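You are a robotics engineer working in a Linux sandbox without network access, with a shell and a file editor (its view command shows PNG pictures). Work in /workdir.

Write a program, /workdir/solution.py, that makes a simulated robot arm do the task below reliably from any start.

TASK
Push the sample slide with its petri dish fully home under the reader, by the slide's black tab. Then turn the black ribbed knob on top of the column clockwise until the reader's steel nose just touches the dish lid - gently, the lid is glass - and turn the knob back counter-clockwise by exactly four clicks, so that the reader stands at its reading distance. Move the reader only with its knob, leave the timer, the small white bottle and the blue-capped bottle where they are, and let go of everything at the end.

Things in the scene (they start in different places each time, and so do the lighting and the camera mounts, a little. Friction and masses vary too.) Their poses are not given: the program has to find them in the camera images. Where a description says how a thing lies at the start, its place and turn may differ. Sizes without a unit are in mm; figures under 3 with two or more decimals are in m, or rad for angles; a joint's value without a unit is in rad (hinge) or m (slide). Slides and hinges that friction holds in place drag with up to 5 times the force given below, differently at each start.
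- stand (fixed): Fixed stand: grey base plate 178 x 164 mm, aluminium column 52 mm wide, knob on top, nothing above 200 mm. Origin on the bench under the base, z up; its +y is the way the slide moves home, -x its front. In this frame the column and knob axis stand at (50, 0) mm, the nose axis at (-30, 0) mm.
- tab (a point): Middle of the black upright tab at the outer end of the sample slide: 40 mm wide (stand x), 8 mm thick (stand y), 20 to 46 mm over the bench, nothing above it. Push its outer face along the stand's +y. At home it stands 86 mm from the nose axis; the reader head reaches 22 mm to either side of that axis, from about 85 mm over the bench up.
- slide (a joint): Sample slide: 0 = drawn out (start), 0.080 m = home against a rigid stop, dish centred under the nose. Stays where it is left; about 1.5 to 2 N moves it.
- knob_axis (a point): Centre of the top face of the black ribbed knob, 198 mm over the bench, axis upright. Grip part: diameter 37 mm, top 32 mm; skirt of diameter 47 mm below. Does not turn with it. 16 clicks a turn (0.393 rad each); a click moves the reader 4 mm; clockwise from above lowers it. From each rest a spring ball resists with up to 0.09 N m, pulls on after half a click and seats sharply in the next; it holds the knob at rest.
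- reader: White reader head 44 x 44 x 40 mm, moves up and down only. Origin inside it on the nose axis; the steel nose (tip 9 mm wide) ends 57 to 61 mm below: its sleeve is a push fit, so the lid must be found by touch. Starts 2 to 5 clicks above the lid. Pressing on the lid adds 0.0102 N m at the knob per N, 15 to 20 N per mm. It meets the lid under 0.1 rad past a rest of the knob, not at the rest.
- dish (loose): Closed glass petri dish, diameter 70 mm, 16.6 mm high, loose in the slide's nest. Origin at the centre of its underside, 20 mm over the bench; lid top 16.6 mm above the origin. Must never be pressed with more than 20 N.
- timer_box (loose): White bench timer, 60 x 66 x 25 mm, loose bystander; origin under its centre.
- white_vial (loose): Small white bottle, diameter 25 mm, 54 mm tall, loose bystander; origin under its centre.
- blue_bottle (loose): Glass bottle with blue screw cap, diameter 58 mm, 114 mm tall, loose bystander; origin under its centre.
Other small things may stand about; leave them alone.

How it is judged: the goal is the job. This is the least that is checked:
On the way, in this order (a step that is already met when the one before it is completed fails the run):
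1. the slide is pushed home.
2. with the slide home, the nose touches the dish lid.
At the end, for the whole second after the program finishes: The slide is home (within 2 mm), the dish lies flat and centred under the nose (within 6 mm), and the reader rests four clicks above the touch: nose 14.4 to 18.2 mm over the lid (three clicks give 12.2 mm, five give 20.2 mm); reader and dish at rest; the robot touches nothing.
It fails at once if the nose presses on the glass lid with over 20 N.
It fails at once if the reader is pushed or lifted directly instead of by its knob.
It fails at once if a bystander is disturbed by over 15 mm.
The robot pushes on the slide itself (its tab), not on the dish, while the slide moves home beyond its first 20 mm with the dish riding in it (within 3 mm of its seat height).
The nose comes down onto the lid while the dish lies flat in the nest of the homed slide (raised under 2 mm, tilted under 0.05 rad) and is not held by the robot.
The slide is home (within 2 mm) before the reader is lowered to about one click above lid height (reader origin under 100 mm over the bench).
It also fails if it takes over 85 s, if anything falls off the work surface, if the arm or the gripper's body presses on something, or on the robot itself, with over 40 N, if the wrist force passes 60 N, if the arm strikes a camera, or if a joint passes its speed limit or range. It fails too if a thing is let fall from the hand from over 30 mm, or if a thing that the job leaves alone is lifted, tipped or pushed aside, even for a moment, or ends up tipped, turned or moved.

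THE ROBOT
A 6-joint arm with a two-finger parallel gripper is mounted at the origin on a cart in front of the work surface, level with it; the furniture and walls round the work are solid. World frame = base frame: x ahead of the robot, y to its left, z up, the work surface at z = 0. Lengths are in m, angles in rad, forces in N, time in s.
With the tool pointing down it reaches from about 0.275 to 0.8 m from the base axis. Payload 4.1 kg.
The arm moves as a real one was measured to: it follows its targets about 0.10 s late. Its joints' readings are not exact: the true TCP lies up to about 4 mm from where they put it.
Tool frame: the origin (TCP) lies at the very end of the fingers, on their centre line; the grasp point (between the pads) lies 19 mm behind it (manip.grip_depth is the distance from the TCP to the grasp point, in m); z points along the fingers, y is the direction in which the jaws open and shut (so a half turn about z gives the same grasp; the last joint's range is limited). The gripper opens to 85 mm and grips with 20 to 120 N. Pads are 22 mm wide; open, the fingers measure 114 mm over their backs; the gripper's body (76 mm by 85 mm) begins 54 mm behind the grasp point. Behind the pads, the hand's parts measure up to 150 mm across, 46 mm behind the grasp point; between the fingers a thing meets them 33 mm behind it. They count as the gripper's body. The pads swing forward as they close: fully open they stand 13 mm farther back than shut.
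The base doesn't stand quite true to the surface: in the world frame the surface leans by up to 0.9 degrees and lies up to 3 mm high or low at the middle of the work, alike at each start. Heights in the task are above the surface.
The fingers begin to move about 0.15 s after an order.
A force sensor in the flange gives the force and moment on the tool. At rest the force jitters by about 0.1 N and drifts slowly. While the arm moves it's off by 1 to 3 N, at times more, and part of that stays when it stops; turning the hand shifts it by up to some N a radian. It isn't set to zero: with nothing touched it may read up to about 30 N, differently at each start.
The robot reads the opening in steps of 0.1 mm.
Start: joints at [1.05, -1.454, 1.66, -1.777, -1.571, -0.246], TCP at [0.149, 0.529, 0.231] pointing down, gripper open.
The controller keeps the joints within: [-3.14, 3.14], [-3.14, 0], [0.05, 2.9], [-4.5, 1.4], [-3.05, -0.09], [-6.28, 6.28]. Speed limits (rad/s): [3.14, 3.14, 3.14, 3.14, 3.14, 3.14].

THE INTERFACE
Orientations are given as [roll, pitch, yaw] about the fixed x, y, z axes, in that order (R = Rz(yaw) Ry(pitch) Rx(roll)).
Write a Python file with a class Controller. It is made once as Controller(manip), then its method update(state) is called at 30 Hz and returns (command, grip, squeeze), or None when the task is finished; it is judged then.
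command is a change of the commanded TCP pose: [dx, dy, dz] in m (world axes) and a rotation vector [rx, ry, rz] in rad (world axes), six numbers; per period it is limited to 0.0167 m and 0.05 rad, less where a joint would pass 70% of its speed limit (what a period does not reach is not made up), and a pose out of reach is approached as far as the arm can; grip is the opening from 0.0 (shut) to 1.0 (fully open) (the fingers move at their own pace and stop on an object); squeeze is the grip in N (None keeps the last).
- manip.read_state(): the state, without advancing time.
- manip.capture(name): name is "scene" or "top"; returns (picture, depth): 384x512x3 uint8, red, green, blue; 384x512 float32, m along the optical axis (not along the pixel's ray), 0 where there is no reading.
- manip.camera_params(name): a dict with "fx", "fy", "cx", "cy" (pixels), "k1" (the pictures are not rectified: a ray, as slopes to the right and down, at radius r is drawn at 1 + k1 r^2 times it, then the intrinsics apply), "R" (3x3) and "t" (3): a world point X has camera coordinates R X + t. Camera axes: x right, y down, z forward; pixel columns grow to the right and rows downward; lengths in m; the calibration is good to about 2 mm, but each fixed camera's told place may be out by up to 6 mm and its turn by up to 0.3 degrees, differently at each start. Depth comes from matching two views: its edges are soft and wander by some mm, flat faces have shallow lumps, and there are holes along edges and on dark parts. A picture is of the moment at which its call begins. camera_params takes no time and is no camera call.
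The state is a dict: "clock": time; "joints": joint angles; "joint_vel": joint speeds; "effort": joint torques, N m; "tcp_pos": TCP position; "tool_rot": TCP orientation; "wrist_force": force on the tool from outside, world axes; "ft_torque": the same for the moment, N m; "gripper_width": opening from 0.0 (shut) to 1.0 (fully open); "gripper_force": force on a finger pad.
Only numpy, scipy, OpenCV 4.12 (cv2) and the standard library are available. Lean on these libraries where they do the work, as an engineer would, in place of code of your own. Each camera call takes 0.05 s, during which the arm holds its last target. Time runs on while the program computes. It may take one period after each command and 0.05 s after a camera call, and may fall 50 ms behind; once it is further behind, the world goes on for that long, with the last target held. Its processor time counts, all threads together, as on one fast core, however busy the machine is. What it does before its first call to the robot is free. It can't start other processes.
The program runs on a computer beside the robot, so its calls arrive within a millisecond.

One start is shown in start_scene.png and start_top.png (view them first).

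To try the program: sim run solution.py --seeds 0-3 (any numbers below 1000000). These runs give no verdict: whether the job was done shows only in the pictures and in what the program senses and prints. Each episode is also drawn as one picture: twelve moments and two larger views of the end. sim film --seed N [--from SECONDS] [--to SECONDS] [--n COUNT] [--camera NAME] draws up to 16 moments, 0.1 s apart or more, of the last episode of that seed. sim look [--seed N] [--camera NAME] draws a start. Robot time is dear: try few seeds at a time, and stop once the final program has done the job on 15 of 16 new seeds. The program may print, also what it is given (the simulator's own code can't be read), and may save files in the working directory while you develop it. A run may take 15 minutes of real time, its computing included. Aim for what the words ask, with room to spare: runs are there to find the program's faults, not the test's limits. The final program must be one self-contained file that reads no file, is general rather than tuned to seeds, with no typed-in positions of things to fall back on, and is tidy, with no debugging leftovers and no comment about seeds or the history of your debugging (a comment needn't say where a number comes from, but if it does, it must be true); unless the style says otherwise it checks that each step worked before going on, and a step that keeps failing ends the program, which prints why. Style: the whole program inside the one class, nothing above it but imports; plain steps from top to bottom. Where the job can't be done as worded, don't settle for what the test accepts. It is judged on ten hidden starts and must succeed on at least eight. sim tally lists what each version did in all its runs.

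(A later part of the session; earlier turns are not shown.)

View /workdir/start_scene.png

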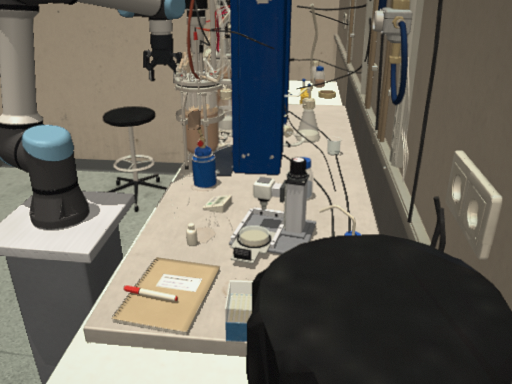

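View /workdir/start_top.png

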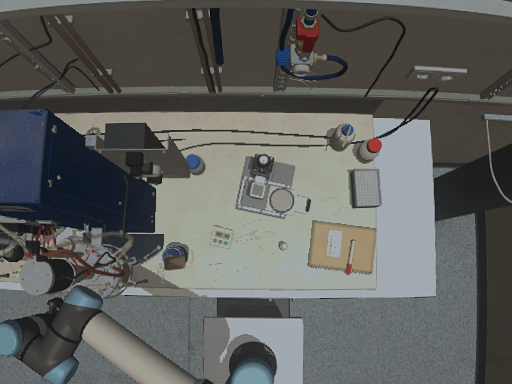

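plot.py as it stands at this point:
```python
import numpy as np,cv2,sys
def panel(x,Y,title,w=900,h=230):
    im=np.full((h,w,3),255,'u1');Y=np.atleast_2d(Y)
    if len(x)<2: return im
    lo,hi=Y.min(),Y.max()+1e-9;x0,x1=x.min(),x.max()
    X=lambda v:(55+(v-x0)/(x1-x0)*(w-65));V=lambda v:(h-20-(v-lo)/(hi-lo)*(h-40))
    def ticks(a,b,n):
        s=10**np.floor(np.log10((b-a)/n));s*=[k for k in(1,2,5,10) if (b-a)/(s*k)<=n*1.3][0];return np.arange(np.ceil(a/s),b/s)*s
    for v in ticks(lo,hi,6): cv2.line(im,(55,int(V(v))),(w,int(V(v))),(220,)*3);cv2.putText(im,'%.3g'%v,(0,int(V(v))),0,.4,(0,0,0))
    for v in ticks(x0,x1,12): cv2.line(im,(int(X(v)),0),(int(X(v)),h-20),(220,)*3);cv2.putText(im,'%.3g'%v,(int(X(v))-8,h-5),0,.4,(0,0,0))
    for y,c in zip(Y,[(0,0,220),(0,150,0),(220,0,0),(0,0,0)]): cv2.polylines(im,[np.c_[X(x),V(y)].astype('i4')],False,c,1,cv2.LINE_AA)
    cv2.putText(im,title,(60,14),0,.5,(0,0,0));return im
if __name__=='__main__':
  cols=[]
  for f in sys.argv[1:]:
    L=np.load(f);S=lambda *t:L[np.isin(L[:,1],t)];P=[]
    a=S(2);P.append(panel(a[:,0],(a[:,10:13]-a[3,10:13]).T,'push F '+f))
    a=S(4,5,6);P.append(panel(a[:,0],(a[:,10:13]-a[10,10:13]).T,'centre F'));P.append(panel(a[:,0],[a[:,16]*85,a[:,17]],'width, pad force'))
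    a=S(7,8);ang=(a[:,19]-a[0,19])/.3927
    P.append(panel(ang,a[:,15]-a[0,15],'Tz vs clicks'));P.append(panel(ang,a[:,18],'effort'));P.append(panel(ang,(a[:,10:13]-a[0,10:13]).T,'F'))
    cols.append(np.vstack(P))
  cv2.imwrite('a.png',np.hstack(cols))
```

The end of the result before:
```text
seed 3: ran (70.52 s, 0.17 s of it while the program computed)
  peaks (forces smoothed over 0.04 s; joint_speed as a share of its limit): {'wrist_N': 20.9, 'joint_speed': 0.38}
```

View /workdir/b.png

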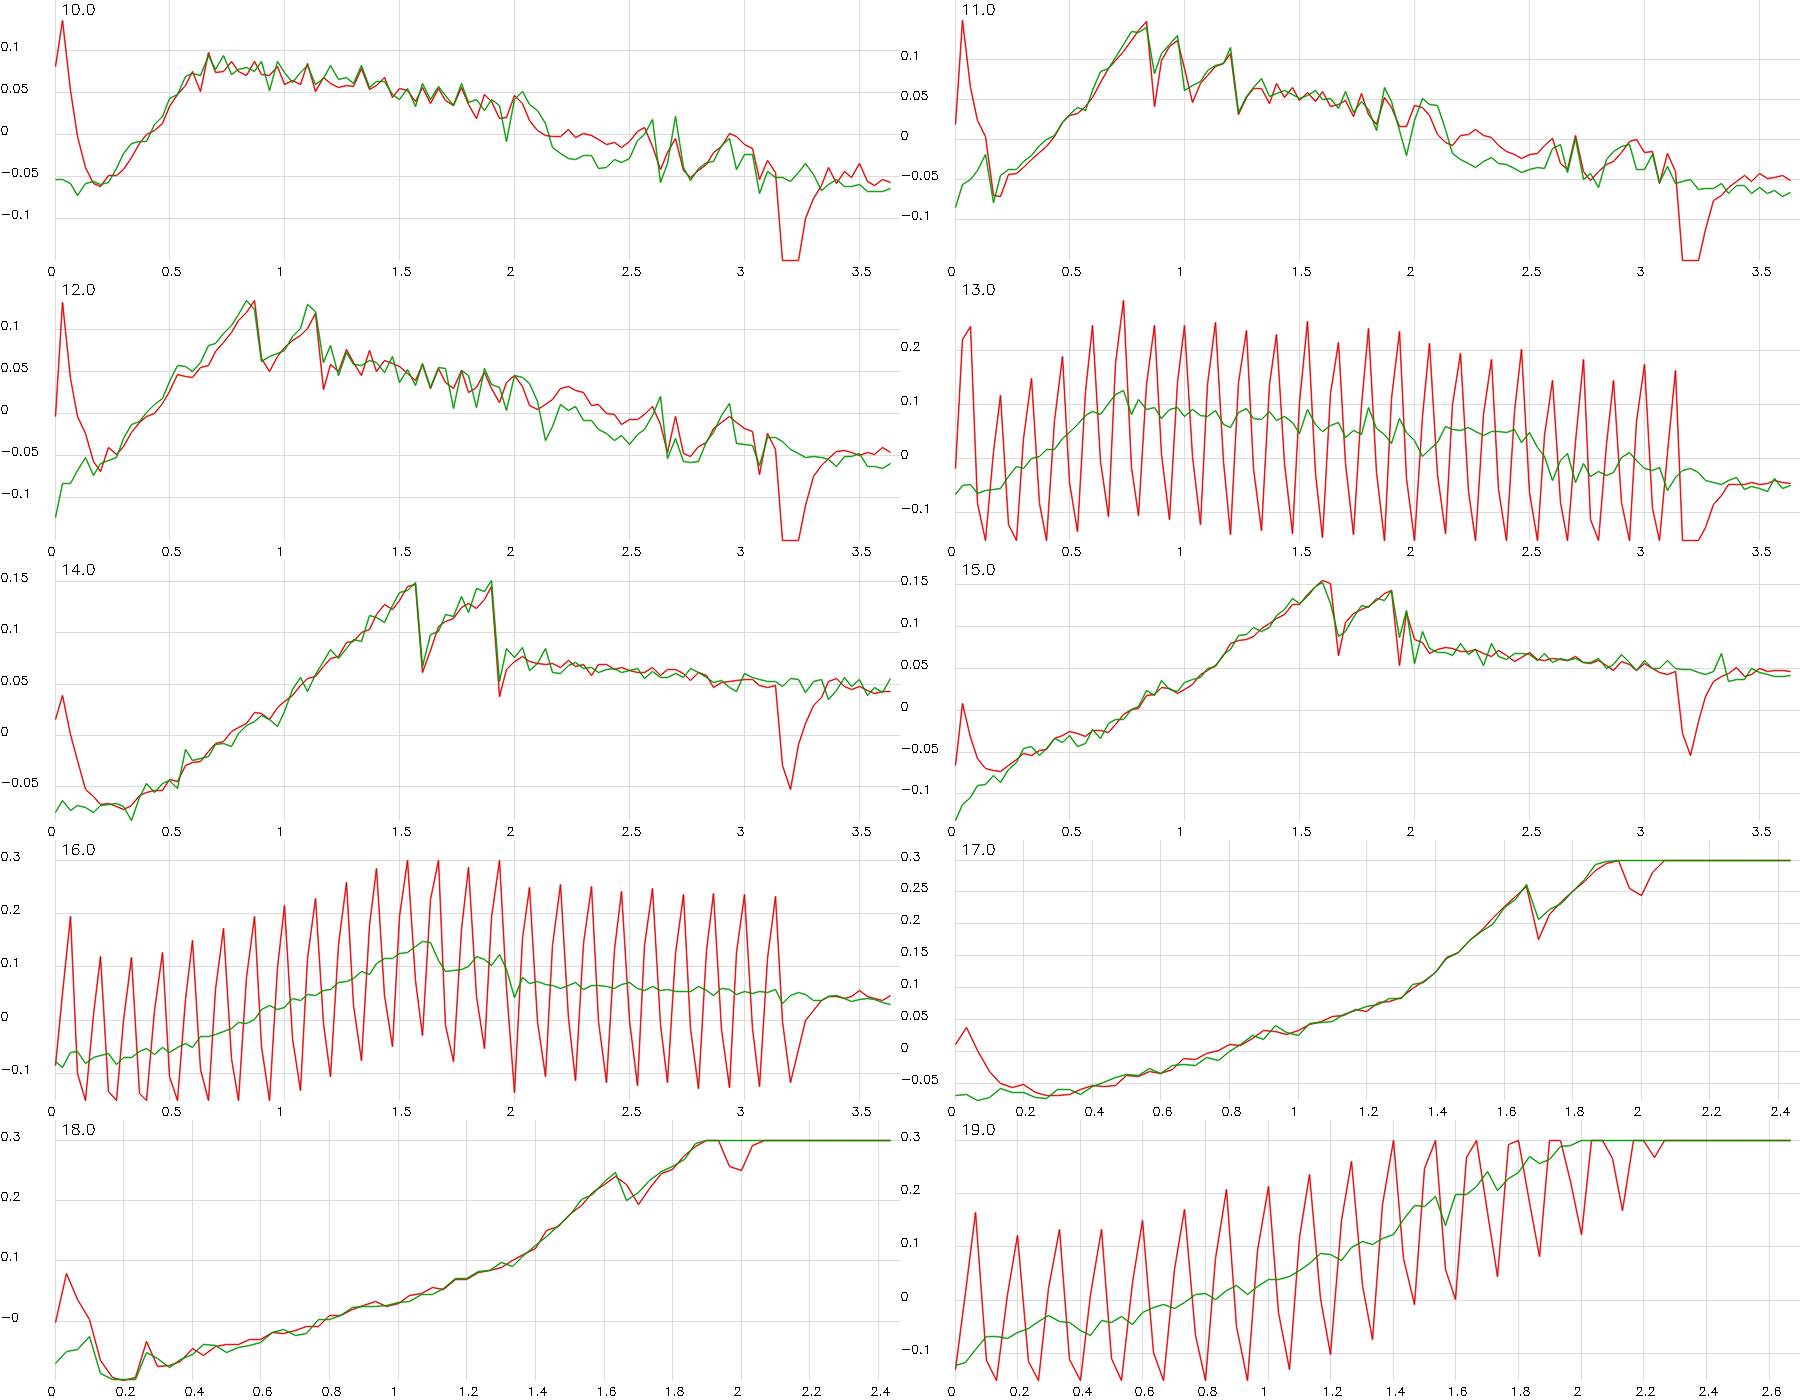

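```bash
cd /workdir; cat > plot4.py <<'E'
import numpy as np,cv2,glob,sys
im=np.full((1000,1600,3),255,'u1')
X=lambda a:((a+.04)/.18*1600);V=lambda t:1000-(t+.1)/.5*1000
for a in np.arange(-.04,.14,.01):cv2.line(im,(int(X(a)),0),(int(X(a)),1000),(220,)*3);cv2.putText(im,'%.2f'%a,(int(X(a)),990),0,.5,(0,0,0))
for t in np.arange(-.1,.4,.025):cv2.line(im,(0,int(V(t))),(1600,int(V(t))),(220,)*3);cv2.putText(im,'%.3f'%t,(0,int(V(t))),0,.5,(0,0,0))
for f in sys.argv[1:]:
    L=np.load(f);L=L[(L[:,1]>=6)&(L[:,1]!=9)];a=L[:,19]-L[0,19];n=np.round(a/.3927);ph=a-n*.3927
    v=-np.gradient(L[:,5]);steady=np.convolve(abs(np.gradient(v)),np.ones(7))[:len(v)]<1e-5
    ok=(v>0)&steady&(ph>-.04)&(ph<.14)
    for s in np.split(np.arange(len(a)),np.nonzero(np.diff(ok))[0]+1):
        if ok[s[0]]:cv2.polylines(im,[np.c_[X(ph[s]),V(L[s,18])].astype('i4')],False,(0,0,220) if n[s[0]]==n.max() else (160,100,0),1,cv2.LINE_AA)
    if L[:,1].max()>10:
      ok=(v<0)&(n==5)
      for s in np.split(np.arange(len(a)),np.nonzero(np.diff(ok))[0]+1):
        if ok[s[0]] and len(s)>6:
            off=np.mean((L[:,15]-L[:,18])[s[0]-6:s[0]-1]);cv2.polylines(im,[np.c_[X(ph[s]),V(L[s,15]-off)].astype('i4')],False,(0,160,0),1,cv2.LINE_AA)
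      print(f,[(t,L[L[:,1]==t][-3:,18].mean().round(3),ph[L[:,1]==t][-1].round(4)) for t in np.unique(L[:,1])])
cv2.imwrite('b.png',im)
E
python3 plot4.py data/log* old/log*
```

View /workdir/b.png

```text
data/log_652_-51.npy [(np.float64(6.0), np.float64(-0.104), np.float64(-0.0393)), (np.float64(10.0), np.float64(-0.057), np.float64(-0.1154)), (np.float64(11.0), np.float64(-0.048), np.float64(-0.1154)), (np.float64(12.0), np.float64(-0.045), np.float64(-0.1154)), (np.float64(13.0), np.float64(-0.043), np.float64(-0.1134)), (np.float64(14.0), np.float64(0.043), np.float64(0.1189)), (np.float64(15.0), np.float64(0.047), np.float64(0.1189)), (np.float64(16.0), np.float64(0.041), np.float64(0.1209)), (np.float64(17.0), np.float64(0.347), np.float64(0.0586)), (np.float64(18.0), np.float64(0.352), np.float64(0.0586)), (np.float64(19.0), np.float64(0.387), np.float64(0.0702))]
old/log_652_-51.npy [(np.float64(6.0), np.float64(-0.064), np.float64(-0.0392)), (np.float64(10.0), np.float64(0.047), np.float64(0.1179)), (np.float64(11.0), np.float64(0.06), np.float64(0.118)), (np.float64(12.0), np.float64(0.06), np.float64(0.118)), (np.float64(13.0), np.float64(0.064), np.float64(0.118)), (np.float64(14.0), np.float64(0.053), np.float64(0.1184)), (np.float64(15.0), np.float64(0.046), np.float64(0.118)), (np.float64(16.0), np.float64(0.241), np.float64(0.0475))]
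```

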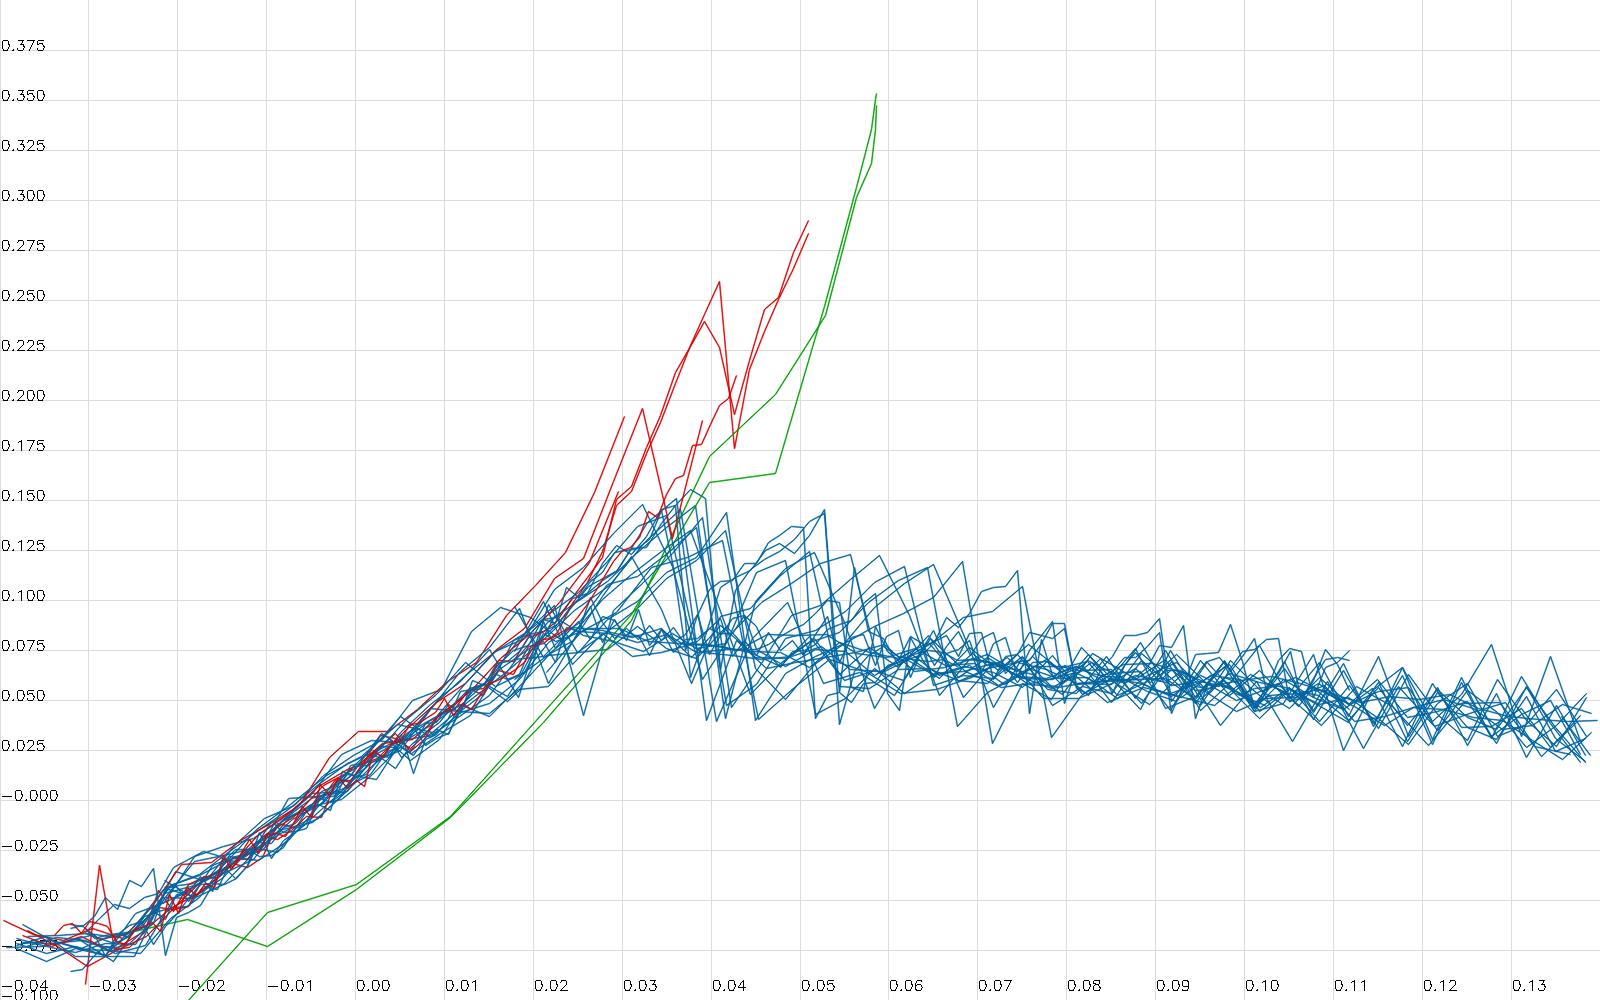

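```bash
cd /workdir; cat > solution.py <<'E'
import cv2
import numpy as np
from scipy.optimize import least_squares
from scipy.spatial.transform import Rotation


class Controller:
    """Pushes the slide home, lowers the reader onto the lid and backs off four clicks.

    job() lists the steps. A step yields one command a period and raises RuntimeError
    when its check fails. Units are m, rad, s, N and N m.
    """

    PERIOD = 1 / 30
    FULL_OPENING = 0.085
    PAD_WIDTH = 0.022
    SQUEEZE = 20.0

    # The stand, in its own frame.
    KNOB_X = 0.050
    KNOB_TOP = 0.198
    KNOB_DIAMETER = 0.037
    NOSE_X = -0.030
    NEST_Z = 0.025
    TAB_HOME_Y = -0.086
    TAB_THICKNESS = 0.008
    TAB_Z = 0.033
    SLIDE_TRAVEL = 0.080
    CLICK = 2 * np.pi / 16

    # Places of the TCP.
    SWING_RADIUS = 0.307
    SWING_Z = 0.300
    HOVER_Z = KNOB_TOP + 0.012
    GRIP_Z = KNOB_TOP - 0.024
    PUSHED_HOME_Y = TAB_HOME_Y - TAB_THICKNESS / 2 - PAD_WIDTH / 2

    # A free click takes 0.09 N m, but nearly 0.16 N m when it sticks. This torque
    # lies above both and leaves about 10 N at most for the lid.
    TOUCH_TORQUE = 0.175

    def __init__(self, manip):
        self.manip = manip
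        self.state = manip.read_state()
        self.pos = np.array(self.state["tcp_pos"])
        self.rot = Rotation.from_euler("xyz", self.state["tool_rot"])
        self.yaw = self.state["tool_rot"][2]
        self.opening = self.FULL_OPENING
        self.lean = Rotation.identity()  # of the bench
        self.knob = None                 # world x, y of the knob axis
        self.heading = None              # turn of the stand about z
        self.steps = self.job()

    def update(self, state):
        self.state = state
        return next(self.steps, None)

    def job(self):
        try:
            self.find_stand()
            yield from self.swing_to_bench()
            yield from self.get_behind_tab()
            yield from self.push_slide_home()
            yield from self.grip_knob()
            touch_rest = yield from self.lower_to_lid()
            yield from self.back_off_four_clicks(touch_rest)
            yield from self.let_go()
            print("Done.")
        except RuntimeError as why:
            print(f"Stopped: {why}.")
            if self.state["gripper_width"] > 0.1:
                self.opening = self.FULL_OPENING
                yield from self.hold(0.7)

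    # ---- Steps ----

    def find_stand(self):
        """Place the stand by the knob's white cap and the nest's dark ring; the tab confirms it."""
        cam = self.manip.camera_params("top")
        plan = np.dstack(np.mgrid[200:850, -500:500]) / 1000  # world x, y in cells of 1 mm
        cap = np.hypot(*np.mgrid[-20:21, -20:21]) < 12
        ring = abs(np.hypot(*np.mgrid[-42:43, -42:43]) - 37.5) > 2.5
        nest_to_knob = np.array([self.KNOB_X - self.NOSE_X, self.SLIDE_TRAVEL])
        for _ in range(3):
            grey, cloud = self.look(cam)
            bench = self.fit_bench(cloud)
            ground = np.dstack([plan, plan @ bench[:2] + bench[2]])

            height = cloud[:, 2] - cloud[:, :2] @ bench[:2] - bench[2]
            high = cloud[(height > self.KNOB_TOP - 0.035) & (height < self.KNOB_TOP + 0.015)]
            extent = np.c_[plan[0, 0], plan[-1, -1]]
            count = np.histogram2d(high[:, 0], high[:, 1], plan.shape[:2], extent)[0]
            knob_high = cv2.boxFilter(count, -1, (25, 25), normalize=False) > 30
            score = self.match(self.sample(grey, cam, ground + [0, 0, self.KNOB_TOP]), cap)
            knob, knob_score = self.best(plan, score * knob_high)

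            distance = np.linalg.norm(plan - knob, axis=2)
            in_range = abs(distance - np.linalg.norm(nest_to_knob)) < 0.008
            score = self.match(self.sample(grey, cam, ground + [0, 0, self.NEST_Z]), ring)
            nest, nest_score = self.best(plan, score * in_range)

            self.knob = knob
            self.heading = self.bearing(knob - nest) - self.bearing(nest_to_knob)
            tab_y = self.TAB_HOME_Y - self.SLIDE_TRAVEL
            lines = [[self.on_stand(self.NOSE_X + x, y, self.TAB_Z) for x in (-0.012, 0, 0.012)]
                     for y in (tab_y, -self.SLIDE_TRAVEL)]
            tab_shade, dish_shade = self.sample(grey, cam, np.array(lines)).mean(axis=1)
            if knob_score > 0.5 and nest_score > 0.4 and tab_shade < 0.75 * dish_shade:
                self.lean = Rotation.from_rotvec([bench[1], -bench[0], 0])
                print(f"Stand found: knob at {knob}, turned by {self.heading:.2f} rad.")
                return
        raise RuntimeError("the top camera does not show the stand with its slide drawn out")

    def swing_to_bench(self):
        """Draw the hand in and swing it round close to the base, clear of the tall apparatus."""
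        self.opening = 0.0
        over_tab = self.on_stand(self.NOSE_X, self.PUSHED_HOME_Y - self.SLIDE_TRAVEL, self.HOVER_Z)
        start, end = self.bearing(self.pos), self.bearing(over_tab)
        arc = [[self.SWING_RADIUS * np.cos(a), self.SWING_RADIUS * np.sin(a), self.SWING_Z]
               for a in start + (end - start) * self.ease(2.0)]
        yield from self.move(arc[0])
        for point in arc:
            yield self.command(point)
        yield from self.move(over_tab, self.heading + np.pi / 2)
        yield from self.hold(0.2)
        if np.linalg.norm(self.state["tcp_pos"] - over_tab) > 0.003:
            raise RuntimeError("the arm did not arrive over the tab")

    def get_behind_tab(self):
        """Lower the shut fingers behind the tab, farther back if they land on it."""
        for gap in (0.017, 0.029):
            y = self.PUSHED_HOME_Y - self.SLIDE_TRAVEL - gap
            above = self.on_stand(self.NOSE_X, y, self.TAB_Z + 0.035)
            yield from self.move(above, speed=0.15)
            if (yield from self.descend(self.TAB_Z)):
                return
            yield from self.move(above, speed=0.1)
        raise RuntimeError("there is no room for the fingers behind the tab")

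    def push_slide_home(self):
        """Push until the force rises well over the slide's drag, where the stop should be."""
        along = np.array([-np.sin(self.heading), np.cos(self.heading), 0])
        home = self.on_stand(self.NOSE_X, self.PUSHED_HOME_Y, self.TAB_Z)
        for _ in range(2):
            zero = yield from self.hold(0.3)
            forces = [0.0]
            while (self.pos - home) @ along < -0.018 and forces[-1] < 20:
                yield self.command(self.pos + along * 0.030 * self.PERIOD)
                forces.append((zero - self.state["wrist_force"]) @ along)
            stop_force = max(np.median(forces[-20:]) + 7, 14)
            while (self.pos - home) @ along < 0.020 and forces[-1] < min(stop_force, 20):
                yield self.command(self.pos + along * 0.008 * self.PERIOD)
                forces.append((zero - self.state["wrist_force"]) @ along)
            force = (zero - (yield from self.hold(0.3))) @ along
            offset = (self.state["tcp_pos"] - home) @ along
            yield from self.move(self.pos - 0.015 * along, speed=0.04)
            if force > 12 and abs(offset) < 0.017:
                self.knob = self.knob + offset * along[:2]  # the stop corrects the camera
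                print(f"Slide home: stop met {offset * 1000:+.1f} mm from where the camera put it.")
                return
        raise RuntimeError("the slide did not come up against its home stop")

    def grip_knob(self):
        """Grip across the stand's x, then across its y, to bring the wrist onto the knob's axis."""
        yield from self.move([*self.pos[:2], self.HOVER_Z])
        self.opening = self.FULL_OPENING
        yield from self.hold(0.6)
        yield from self.move([*self.knob, self.HOVER_Z], speed=0.15)
        if not (yield from self.descend(self.GRIP_Z)):
            yield from self.move([*self.knob, self.HOVER_Z], speed=0.06)
            raise RuntimeError("the open fingers did not go down round the knob")
        yield from self.close_and_centre(0.072)
        self.opening = 0.060
        yield from self.hold(0.4)
        yield from self.move(yaw=self.yaw + np.pi / 2)
        yield from self.close_and_centre(0.050)
        miss = (self.pos[:2] - self.knob) @ [-np.sin(self.heading), np.cos(self.heading)]
        if abs(miss) > 0.005:
            raise RuntimeError(f"going by the knob, the slide is {miss * 1000:.0f} mm from home")
        print(f"Knob gripped, {miss * 1000:+.1f} mm from where the slide's stop put it.")

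    def lower_to_lid(self):
        """Turn clockwise, creeping wherever the lid can be met. Returns the yaw of the last rest."""
        start, speed, ramp = self.yaw, 0.0, 0.3 * self.PERIOD
        while start - self.yaw < 5.5 * self.CLICK:
            clicks = round((start - self.yaw) / self.CLICK)
            past_rest = start - self.yaw - clicks * self.CLICK
            torque = self.knob_torque()
            if torque > self.TOUCH_TORQUE:
                yield self.command(yaw=self.yaw + 0.005)  # unload the glass at once
                yield from self.move(yaw=self.yaw + 0.03)
                if clicks < 2 or not 0 < past_rest < 0.16:
                    raise RuntimeError("the knob jammed where the lid cannot be")
                print(f"Lid touched {clicks} clicks and {past_rest:.3f} rad down, at {torque:.3f} N m.")
                return start - clicks * self.CLICK
            wanted = 0.03 if clicks > 0 and -0.04 < past_rest < 0.12 else 0.16
            speed += np.clip(wanted - speed, -ramp, ramp)  # a jerk would read as knob torque
            yield self.command(yaw=self.yaw - speed * self.PERIOD)
        raise RuntimeError("the nose did not meet the lid within five clicks")

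    def back_off_four_clicks(self, touch_rest):
        """Turn back, and check that each click first resisted and then pulled on."""
        trace = []
        for command in self.move(yaw=touch_rest + 4 * self.CLICK, spin=0.28):
            yield command
            trace.append([(self.yaw - touch_rest) / self.CLICK, self.knob_torque()])
        turned, torque = np.transpose(trace)
        halves = np.array([torque[abs(turned - middle) < 0.17].mean()
                           for middle in np.arange(0.25, 4, 0.5)])
        felt = np.sum(halves[1::2] - halves[::2] > 0.04)
        if felt != 4:
            raise RuntimeError(f"only {felt} of the four clicks back were felt")
        yield from self.hold(0.4)
        print(f"Four clicks felt on the way back; {self.knob_torque():+.3f} N m left on the knob.")

    def let_go(self):
        self.opening = self.FULL_OPENING
        yield from self.hold(0.8)
        if self.state["gripper_width"] < 0.9:
            raise RuntimeError("the fingers did not open")
        yield from self.move([*self.pos[:2], self.HOVER_Z], speed=0.06)
        yield from self.hold(0.3)

    # ---- Moving and feeling ----

    def command(self, pos=None, yaw=None):
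        """One period's order, to the given TCP place and yaw, with the tool square to the bench."""
        pos = self.pos if pos is None else np.array(pos)
        yaw = self.yaw if yaw is None else yaw
        rot = self.lean * Rotation.from_euler("xyz", [np.pi, 0, yaw])
        change = np.r_[pos - self.pos, (rot * self.rot.inv()).as_rotvec()]
        self.pos, self.yaw, self.rot = pos, yaw, rot
        return change, self.opening / self.FULL_OPENING, self.SQUEEZE

    def ease(self, seconds):
        """The share of a move done after each period, with a soft start and end."""
        share = np.linspace(0, 1, int(seconds / self.PERIOD) + 2)[1:]
        return share ** 2 * (3 - 2 * share)

    def move(self, pos=None, yaw=None, speed=0.25, spin=0.8):
        start_pos, start_yaw = self.pos, self.yaw
        shift = np.zeros(3) if pos is None else np.array(pos) - start_pos
        turn = 0.0 if yaw is None else yaw - start_yaw
        for share in self.ease(max(np.linalg.norm(shift) / speed, abs(turn) / spin, 0.4)):
            yield self.command(start_pos + share * shift, start_yaw + share * turn)

    def hold(self, seconds):
        """Stand still. Returns the mean wrist force over the second half of the time."""
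        forces = []
        for _ in range(round(seconds / self.PERIOD)):
            yield self.command()
            forces.append(self.state["wrist_force"])
        return np.mean(forces[len(forces) // 2:], axis=0)

    def descend(self, z):
        """Go slowly straight down to z. Returns False as soon as the fingers meet something."""
        zero = yield from self.hold(0.3)
        for command in self.move([*self.pos[:2], z], speed=0.025):
            yield command
            if np.linalg.norm(self.state["wrist_force"] - zero) > 10:
                return False
        return True

    def close_and_centre(self, opening):
        """Close slowly on the knob, giving way to it until both pads press alike."""
        jaws, fingers = self.rot.apply([[0, 1, 0], [0, 0, 1]])
        for _ in range(2):
            self.opening = opening
            zero = yield from self.hold(0.5)
            settled = 0
            for _ in range(round(7 / self.PERIOD)):
                force = self.state["wrist_force"] - zero
                side, axial = force @ jaws, force @ fingers
                closing = np.interp(abs(side), [2, 12], [0.016, 0.004])
                self.opening = max(self.opening - closing * self.PERIOD, 0.0)
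                velocity = np.clip(0.0005 * side * jaws + 0.0001 * axial * fingers, -0.015, 0.015)
                yield self.command(self.pos + velocity * self.PERIOD)
                width = self.state["gripper_width"] * self.FULL_OPENING
                held = (abs(width - self.KNOB_DIAMETER) < 0.003
                        and self.state["gripper_force"] > 0.7 * self.SQUEEZE)
                settled = settled + 1 if held and abs(side) < 1.0 else 0
                if settled == 10:
                    self.opening = 0.0
                    yield from self.hold(0.2)
                    return
        raise RuntimeError("the fingers did not get a centred grip on the knob")

    def knob_torque(self):
        """Clockwise torque on the knob, from the last joint: the flange sensor drifts as it turns."""
        return self.state["effort"][5]

    # ---- Seeing ----

    def look(self, cam):
        """Brightness picture from the top camera, and the world points it shows within reach."""
        pictures, depths = zip(*[self.manip.capture("top") for _ in range(3)])
        grey = np.mean(pictures, axis=0).max(axis=2).astype(np.float32)
        depth = np.median(depths, axis=0)
        rows, cols = np.nonzero(depth)
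        lens = np.array([[cam["fx"], 0, cam["cx"]], [0, cam["fy"], cam["cy"]], [0, 0, 1]])
        pixels = np.c_[cols, rows].astype(float)[:, None]
        slopes = cv2.undistortPoints(pixels, lens, np.array([cam["k1"], 0, 0, 0]))[:, 0]
        cloud = (np.c_[slopes, np.ones(len(slopes))] * depth[rows, cols, None] - cam["t"]) @ cam["R"]
        return grey, cloud[(cloud[:, 0] > 0.275) & (np.hypot(cloud[:, 0], cloud[:, 1]) < 0.8)]

    @staticmethod
    def fit_bench(cloud):
        """The bench as z = a x + b y + c. Returns [a, b, c]."""
        low = cloud[abs(cloud[:, 2]) < 0.025][::10]
        return least_squares(lambda p: low[:, :2] @ p[:2] + p[2] - low[:, 2],
                             [0, 0, np.median(low[:, 2])], loss="cauchy", f_scale=0.002).x

    @staticmethod
    def sample(grey, cam, points):
        """The picture's brightness at a grid of world points."""
        seen = points @ cam["R"].T + cam["t"]
        slopes = seen[..., :2] / seen[..., 2:]
        slopes *= 1 + cam["k1"] * (slopes ** 2).sum(axis=2, keepdims=True)
        pixels = slopes * [cam["fx"], cam["fy"]] + [cam["cx"], cam["cy"]]
        return cv2.remap(grey, pixels.astype(np.float32), None, cv2.INTER_LINEAR)

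    @staticmethod
    def match(view, pattern):
        """How well the pattern fits when centred on each cell of the view."""
        score = cv2.matchTemplate(view, pattern.astype(np.float32), cv2.TM_CCOEFF_NORMED)
        return np.pad(score, len(pattern) // 2)

    @staticmethod
    def best(plan, score):
        return plan[np.unravel_index(score.argmax(), score.shape)], score.max()

    @staticmethod
    def bearing(vector):
        return np.arctan2(vector[1], vector[0])

    def on_stand(self, x, y, z):
        """World position of a point given in the stand's frame."""
        return Rotation.from_euler("z", self.heading).apply([x - self.KNOB_X, y, z]) + [*self.knob, 0]
E
cat > t.py <<'E'
import pickle,numpy as np,time,itertools
from solution import Controller
class M:
    def __init__(s,d):s.d=d;s.it=itertools.cycle(d['top'])
    def read_state(s):return s.d['st']
    def camera_params(s,n):return s.d[n+'_p']
    def capture(s,n):return next(s.it)
class C(Controller):
    def best(s,plan,sc):
        p,v=Controller.best(plan,sc);print('  score %.2f next %.2f'%(v,(sc*(np.linalg.norm(plan-p,axis=2)>.02)).max()),end='');return p,v
    def sample(s,g,c,p):
        r=Controller.sample(g,c,p)
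        if len(r)==2:print(' shade',r.mean(1).round(),end=' ')
        return r
for i in range(8):
    c=C(M(pickle.load(open(f'data/s{i}.pkl','rb'))));t=time.time();c.find_stand();print(c.lean.as_rotvec().round(4),round(time.time()-t,2))
E
python3 t.py
```

```text
  score 0.82 next 0.32  score 0.78 next 0.21 shade [ 36. 176.] Stand found: knob at [ 0.565 -0.006], turned by -0.10 rad.
[0.004  0.0131 0.    ] 0.24
  score 0.81 next 0.32  score 0.80 next 0.15 shade [ 25. 167.] Stand found: knob at [0.535 0.072], turned by 0.04 rad.
[0.0077 0.0121 0.    ] 0.24
  score 0.72 next 0.46  score 0.66 next 0.27 shade [ 46. 180.] Stand found: knob at [ 0.612 -0.035], turned by -0.03 rad.
[0.0074 0.0081 0.    ] 0.18
  score 0.86 next 0.35  score 0.77 next 0.17 shade [ 33. 174.] Stand found: knob at [ 0.651 -0.058], turned by -0.21 rad.
[0.0021 0.0111 0.    ] 0.18
  score 0.87 next 0.33  score 0.77 next 0.18 shade [ 31. 166.] Stand found: knob at [0.648 0.054], turned by -0.16 rad.
[0.0049 0.0153 0.    ] 0.17
  score 0.73 next 0.39  score 0.73 next 0.23 shade [ 45. 163.] Stand found: knob at [ 0.655 -0.032], turned by 0.18 rad.
[0.0042 0.0131 0.    ] 0.17
  score 0.78 next 0.30  score 0.77 next 0.19 shade [ 59. 150.] Stand found: knob at [0.573 0.026], turned by -0.06 rad.
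[0.0032 0.0094 0.    ] 0.17
  score 0.77 next 0.35  score 0.77 next 0.16 shade [ 28. 132.] Stand found: knob at [0.597 0.052], turned by 0.01 rad.
[0.0068 0.0083 0.    ] 0.17
```

```bash
cd /workdir; rm -f data/log*; cat > wrap.txt <<'E'

Base=Controller
class Controller(Base):
    log=None;tag=0
    def update(self,s):
        if self.log is None:self.log=[];self.pics=[]
        self.log.append(np.r_[s['clock'],self.tag,self.pos,self.yaw,s['tcp_pos'],s['tool_rot'][2],s['wrist_force'],s['ft_torque'],s['gripper_width'],s['gripper_force'],s['effort'][5],s['joints'][5]])
        r=Base.update(self,s)
        if r is None:
            self.snap();n='%d_%d'%tuple(self.knob*1000);np.save('data/log_'+n,self.log);cv2.imwrite('data/pic_'+n+'.png',np.vstack(self.pics))
        return r
    def snap(self):
        im=self.manip.capture('scene')[0][...,::-1].copy()
        o=self.on_stand(-.03,0,0);Z,X=np.mgrid[.16:0:-.0004,-.05:.07:.0004]
        self.pics.append(self.sample(im,self.manip.camera_params('scene'),o+np.dstack([X,0*X,Z])))
    def push_slide_home(self):
        self.tag=2;yield from Base.push_slide_home(self);self.tag=3
    def close_and_centre(self,o):
        self.tag=4;yield from Base.close_and_centre(self,o)
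    def lower_to_lid(self):
        self.tag=7;r=yield from Base.lower_to_lid(self);self.tag=8;self.snap();return r
    def let_go(self):
        self.tag=9;yield from Base.let_go(self)
E
cat solution.py wrap.txt > dev.py; sim run dev.py --seeds 5-9; python3 plot4.py data/log*; python3 plot.py $(ls data/log*|head -2); python3 -c "
import cv2,glob,numpy as np
cv2.imwrite('c.png',np.hstack([cv2.imread(f) for f in sorted(glob.glob('data/pic*'))]))
for f in sorted(glob.glob('data/log*')):
    L=np.load(f);a=L[L[:,1]==7];i=a[:,5].argmin();off=np.mean((a[:,15]-a[:,18])[i-12:i]);print(f,(a[i-3:i+6,15]-off).round(3),(a[i:,19].max()-a[i,19]).round(5))
"
```

View /workdir/a.png

View /workdir/b.png

View /workdir/c.png

```text
seed 5: ran (46.32 s, 0.2 s of it while the program computed)
  peaks (forces smoothed over 0.04 s; joint_speed as a share of its limit): {'wrist_N': 17.65, 'joint_speed': 0.38}
  printed:
    Stand found: knob at [ 0.655 -0.032], turned by 0.18 rad.
    Slide home: stop met +1.9 mm from where the camera put it.
    Knob gripped, -0.0 mm from where the slide's stop put it.
    Lid touched 2 clicks and 0.042 rad down, at 0.186 N m.
    Four clicks felt on the way back; -0.007 N m left on the knob.
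    Done.
seed 6: ran (52.2 s, 0.22 s of it while the program computed)
  peaks (forces smoothed over 0.04 s; joint_speed as a share of its limit): {'wrist_N': 19.11, 'joint_speed': 0.38}
  printed:
    Stand found: knob at [0.573 0.026], turned by -0.06 rad.
    Slide home: stop met +3.8 mm from where the camera put it.
    Knob gripped, -0.7 mm from where the slide's stop put it.
    Lid touched 3 clicks and 0.045 rad down, at 0.188 N m.
    Four clicks felt on the way back; -0.021 N m left on the knob.
    Done.
seed 7: ran (64.03 s, 0.21 s of it while the program computed)
  peaks (forces smoothed over 0.04 s; joint_speed as a share of its limit): {'wrist_N': 17.7, 'joint_speed': 0.38}
  printed:
    Stand found: knob at [0.597 0.052], turned by 0.01 rad.
    Slide home: stop met +2.2 mm from where the camera put it.
    Knob gripped, -0.7 mm from where the slide's stop put it.
    Lid touched 5 clicks and 0.046 rad down, at 0.179 N m.
    Four clicks felt on the way back; -0.018 N m left on the knob.
    Done.
seed 8: ran (29.56 s, 0.19 s of it while the program computed)
  peaks (forces smoothed over 0.04 s; joint_speed as a share of its limit): {'wrist_N': 18.46, 'joint_speed': 0.38}
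  printed:
    Stand found: knob at [0.587 0.049], turned by 0.13 rad.
    Slide home: stop met +3.5 mm from where the camera put it.
    Knob gripped, +0.5 mm from where the slide's stop put it.
    Stopped: the knob jammed where the lid cannot be.
seed 9: ran (52.81 s, 0.19 s of it while the program computed)
  peaks (forces smoothed over 0.04 s; joint_speed as a share of its limit): {'wrist_N': 16.57, 'joint_speed': 0.38}
  printed:
    Stand found: knob at [ 0.667 -0.017], turned by 0.09 rad.
    Slide home: stop met +1.4 mm from where the camera put it.
    Knob gripped, -0.3 mm from where the slide's stop put it.
    Lid touched 3 clicks and 0.045 rad down, at 0.176 N m.
    Four clicks felt on the way back; -0.022 N m left on the knob.
    Done.
seed 5 drawn, picture: /workdir/pics/film_21_5.png
seed 6 drawn, picture: /workdir/pics/film_21_6.png
seed 7 drawn, picture: /workdir/pics/film_21_7.png
seed 8 drawn, picture: /workdir/pics/film_21_8.png
seed 9 drawn, picture: /workdir/pics/film_21_9.png
5 run
Traceback (most recent call last):
  File "<string>", line 3, in <module>
    cv2.imwrite('c.png',np.hstack([cv2.imread(f) for f in sorted(glob.glob('data/pic*'))]))
                        ~~~~~~~~~^^^^^^^^^^^^^^^^^^^^^^^^^^^^^^^^^^^^^^^^^^^^^^^^^^^^^^^^^
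ValueError: all the input array dimensions except for the concatenation axis must match exactly, but along dimension 0, the array at index 0 has size 800 and the array at index 1 has size 400
```

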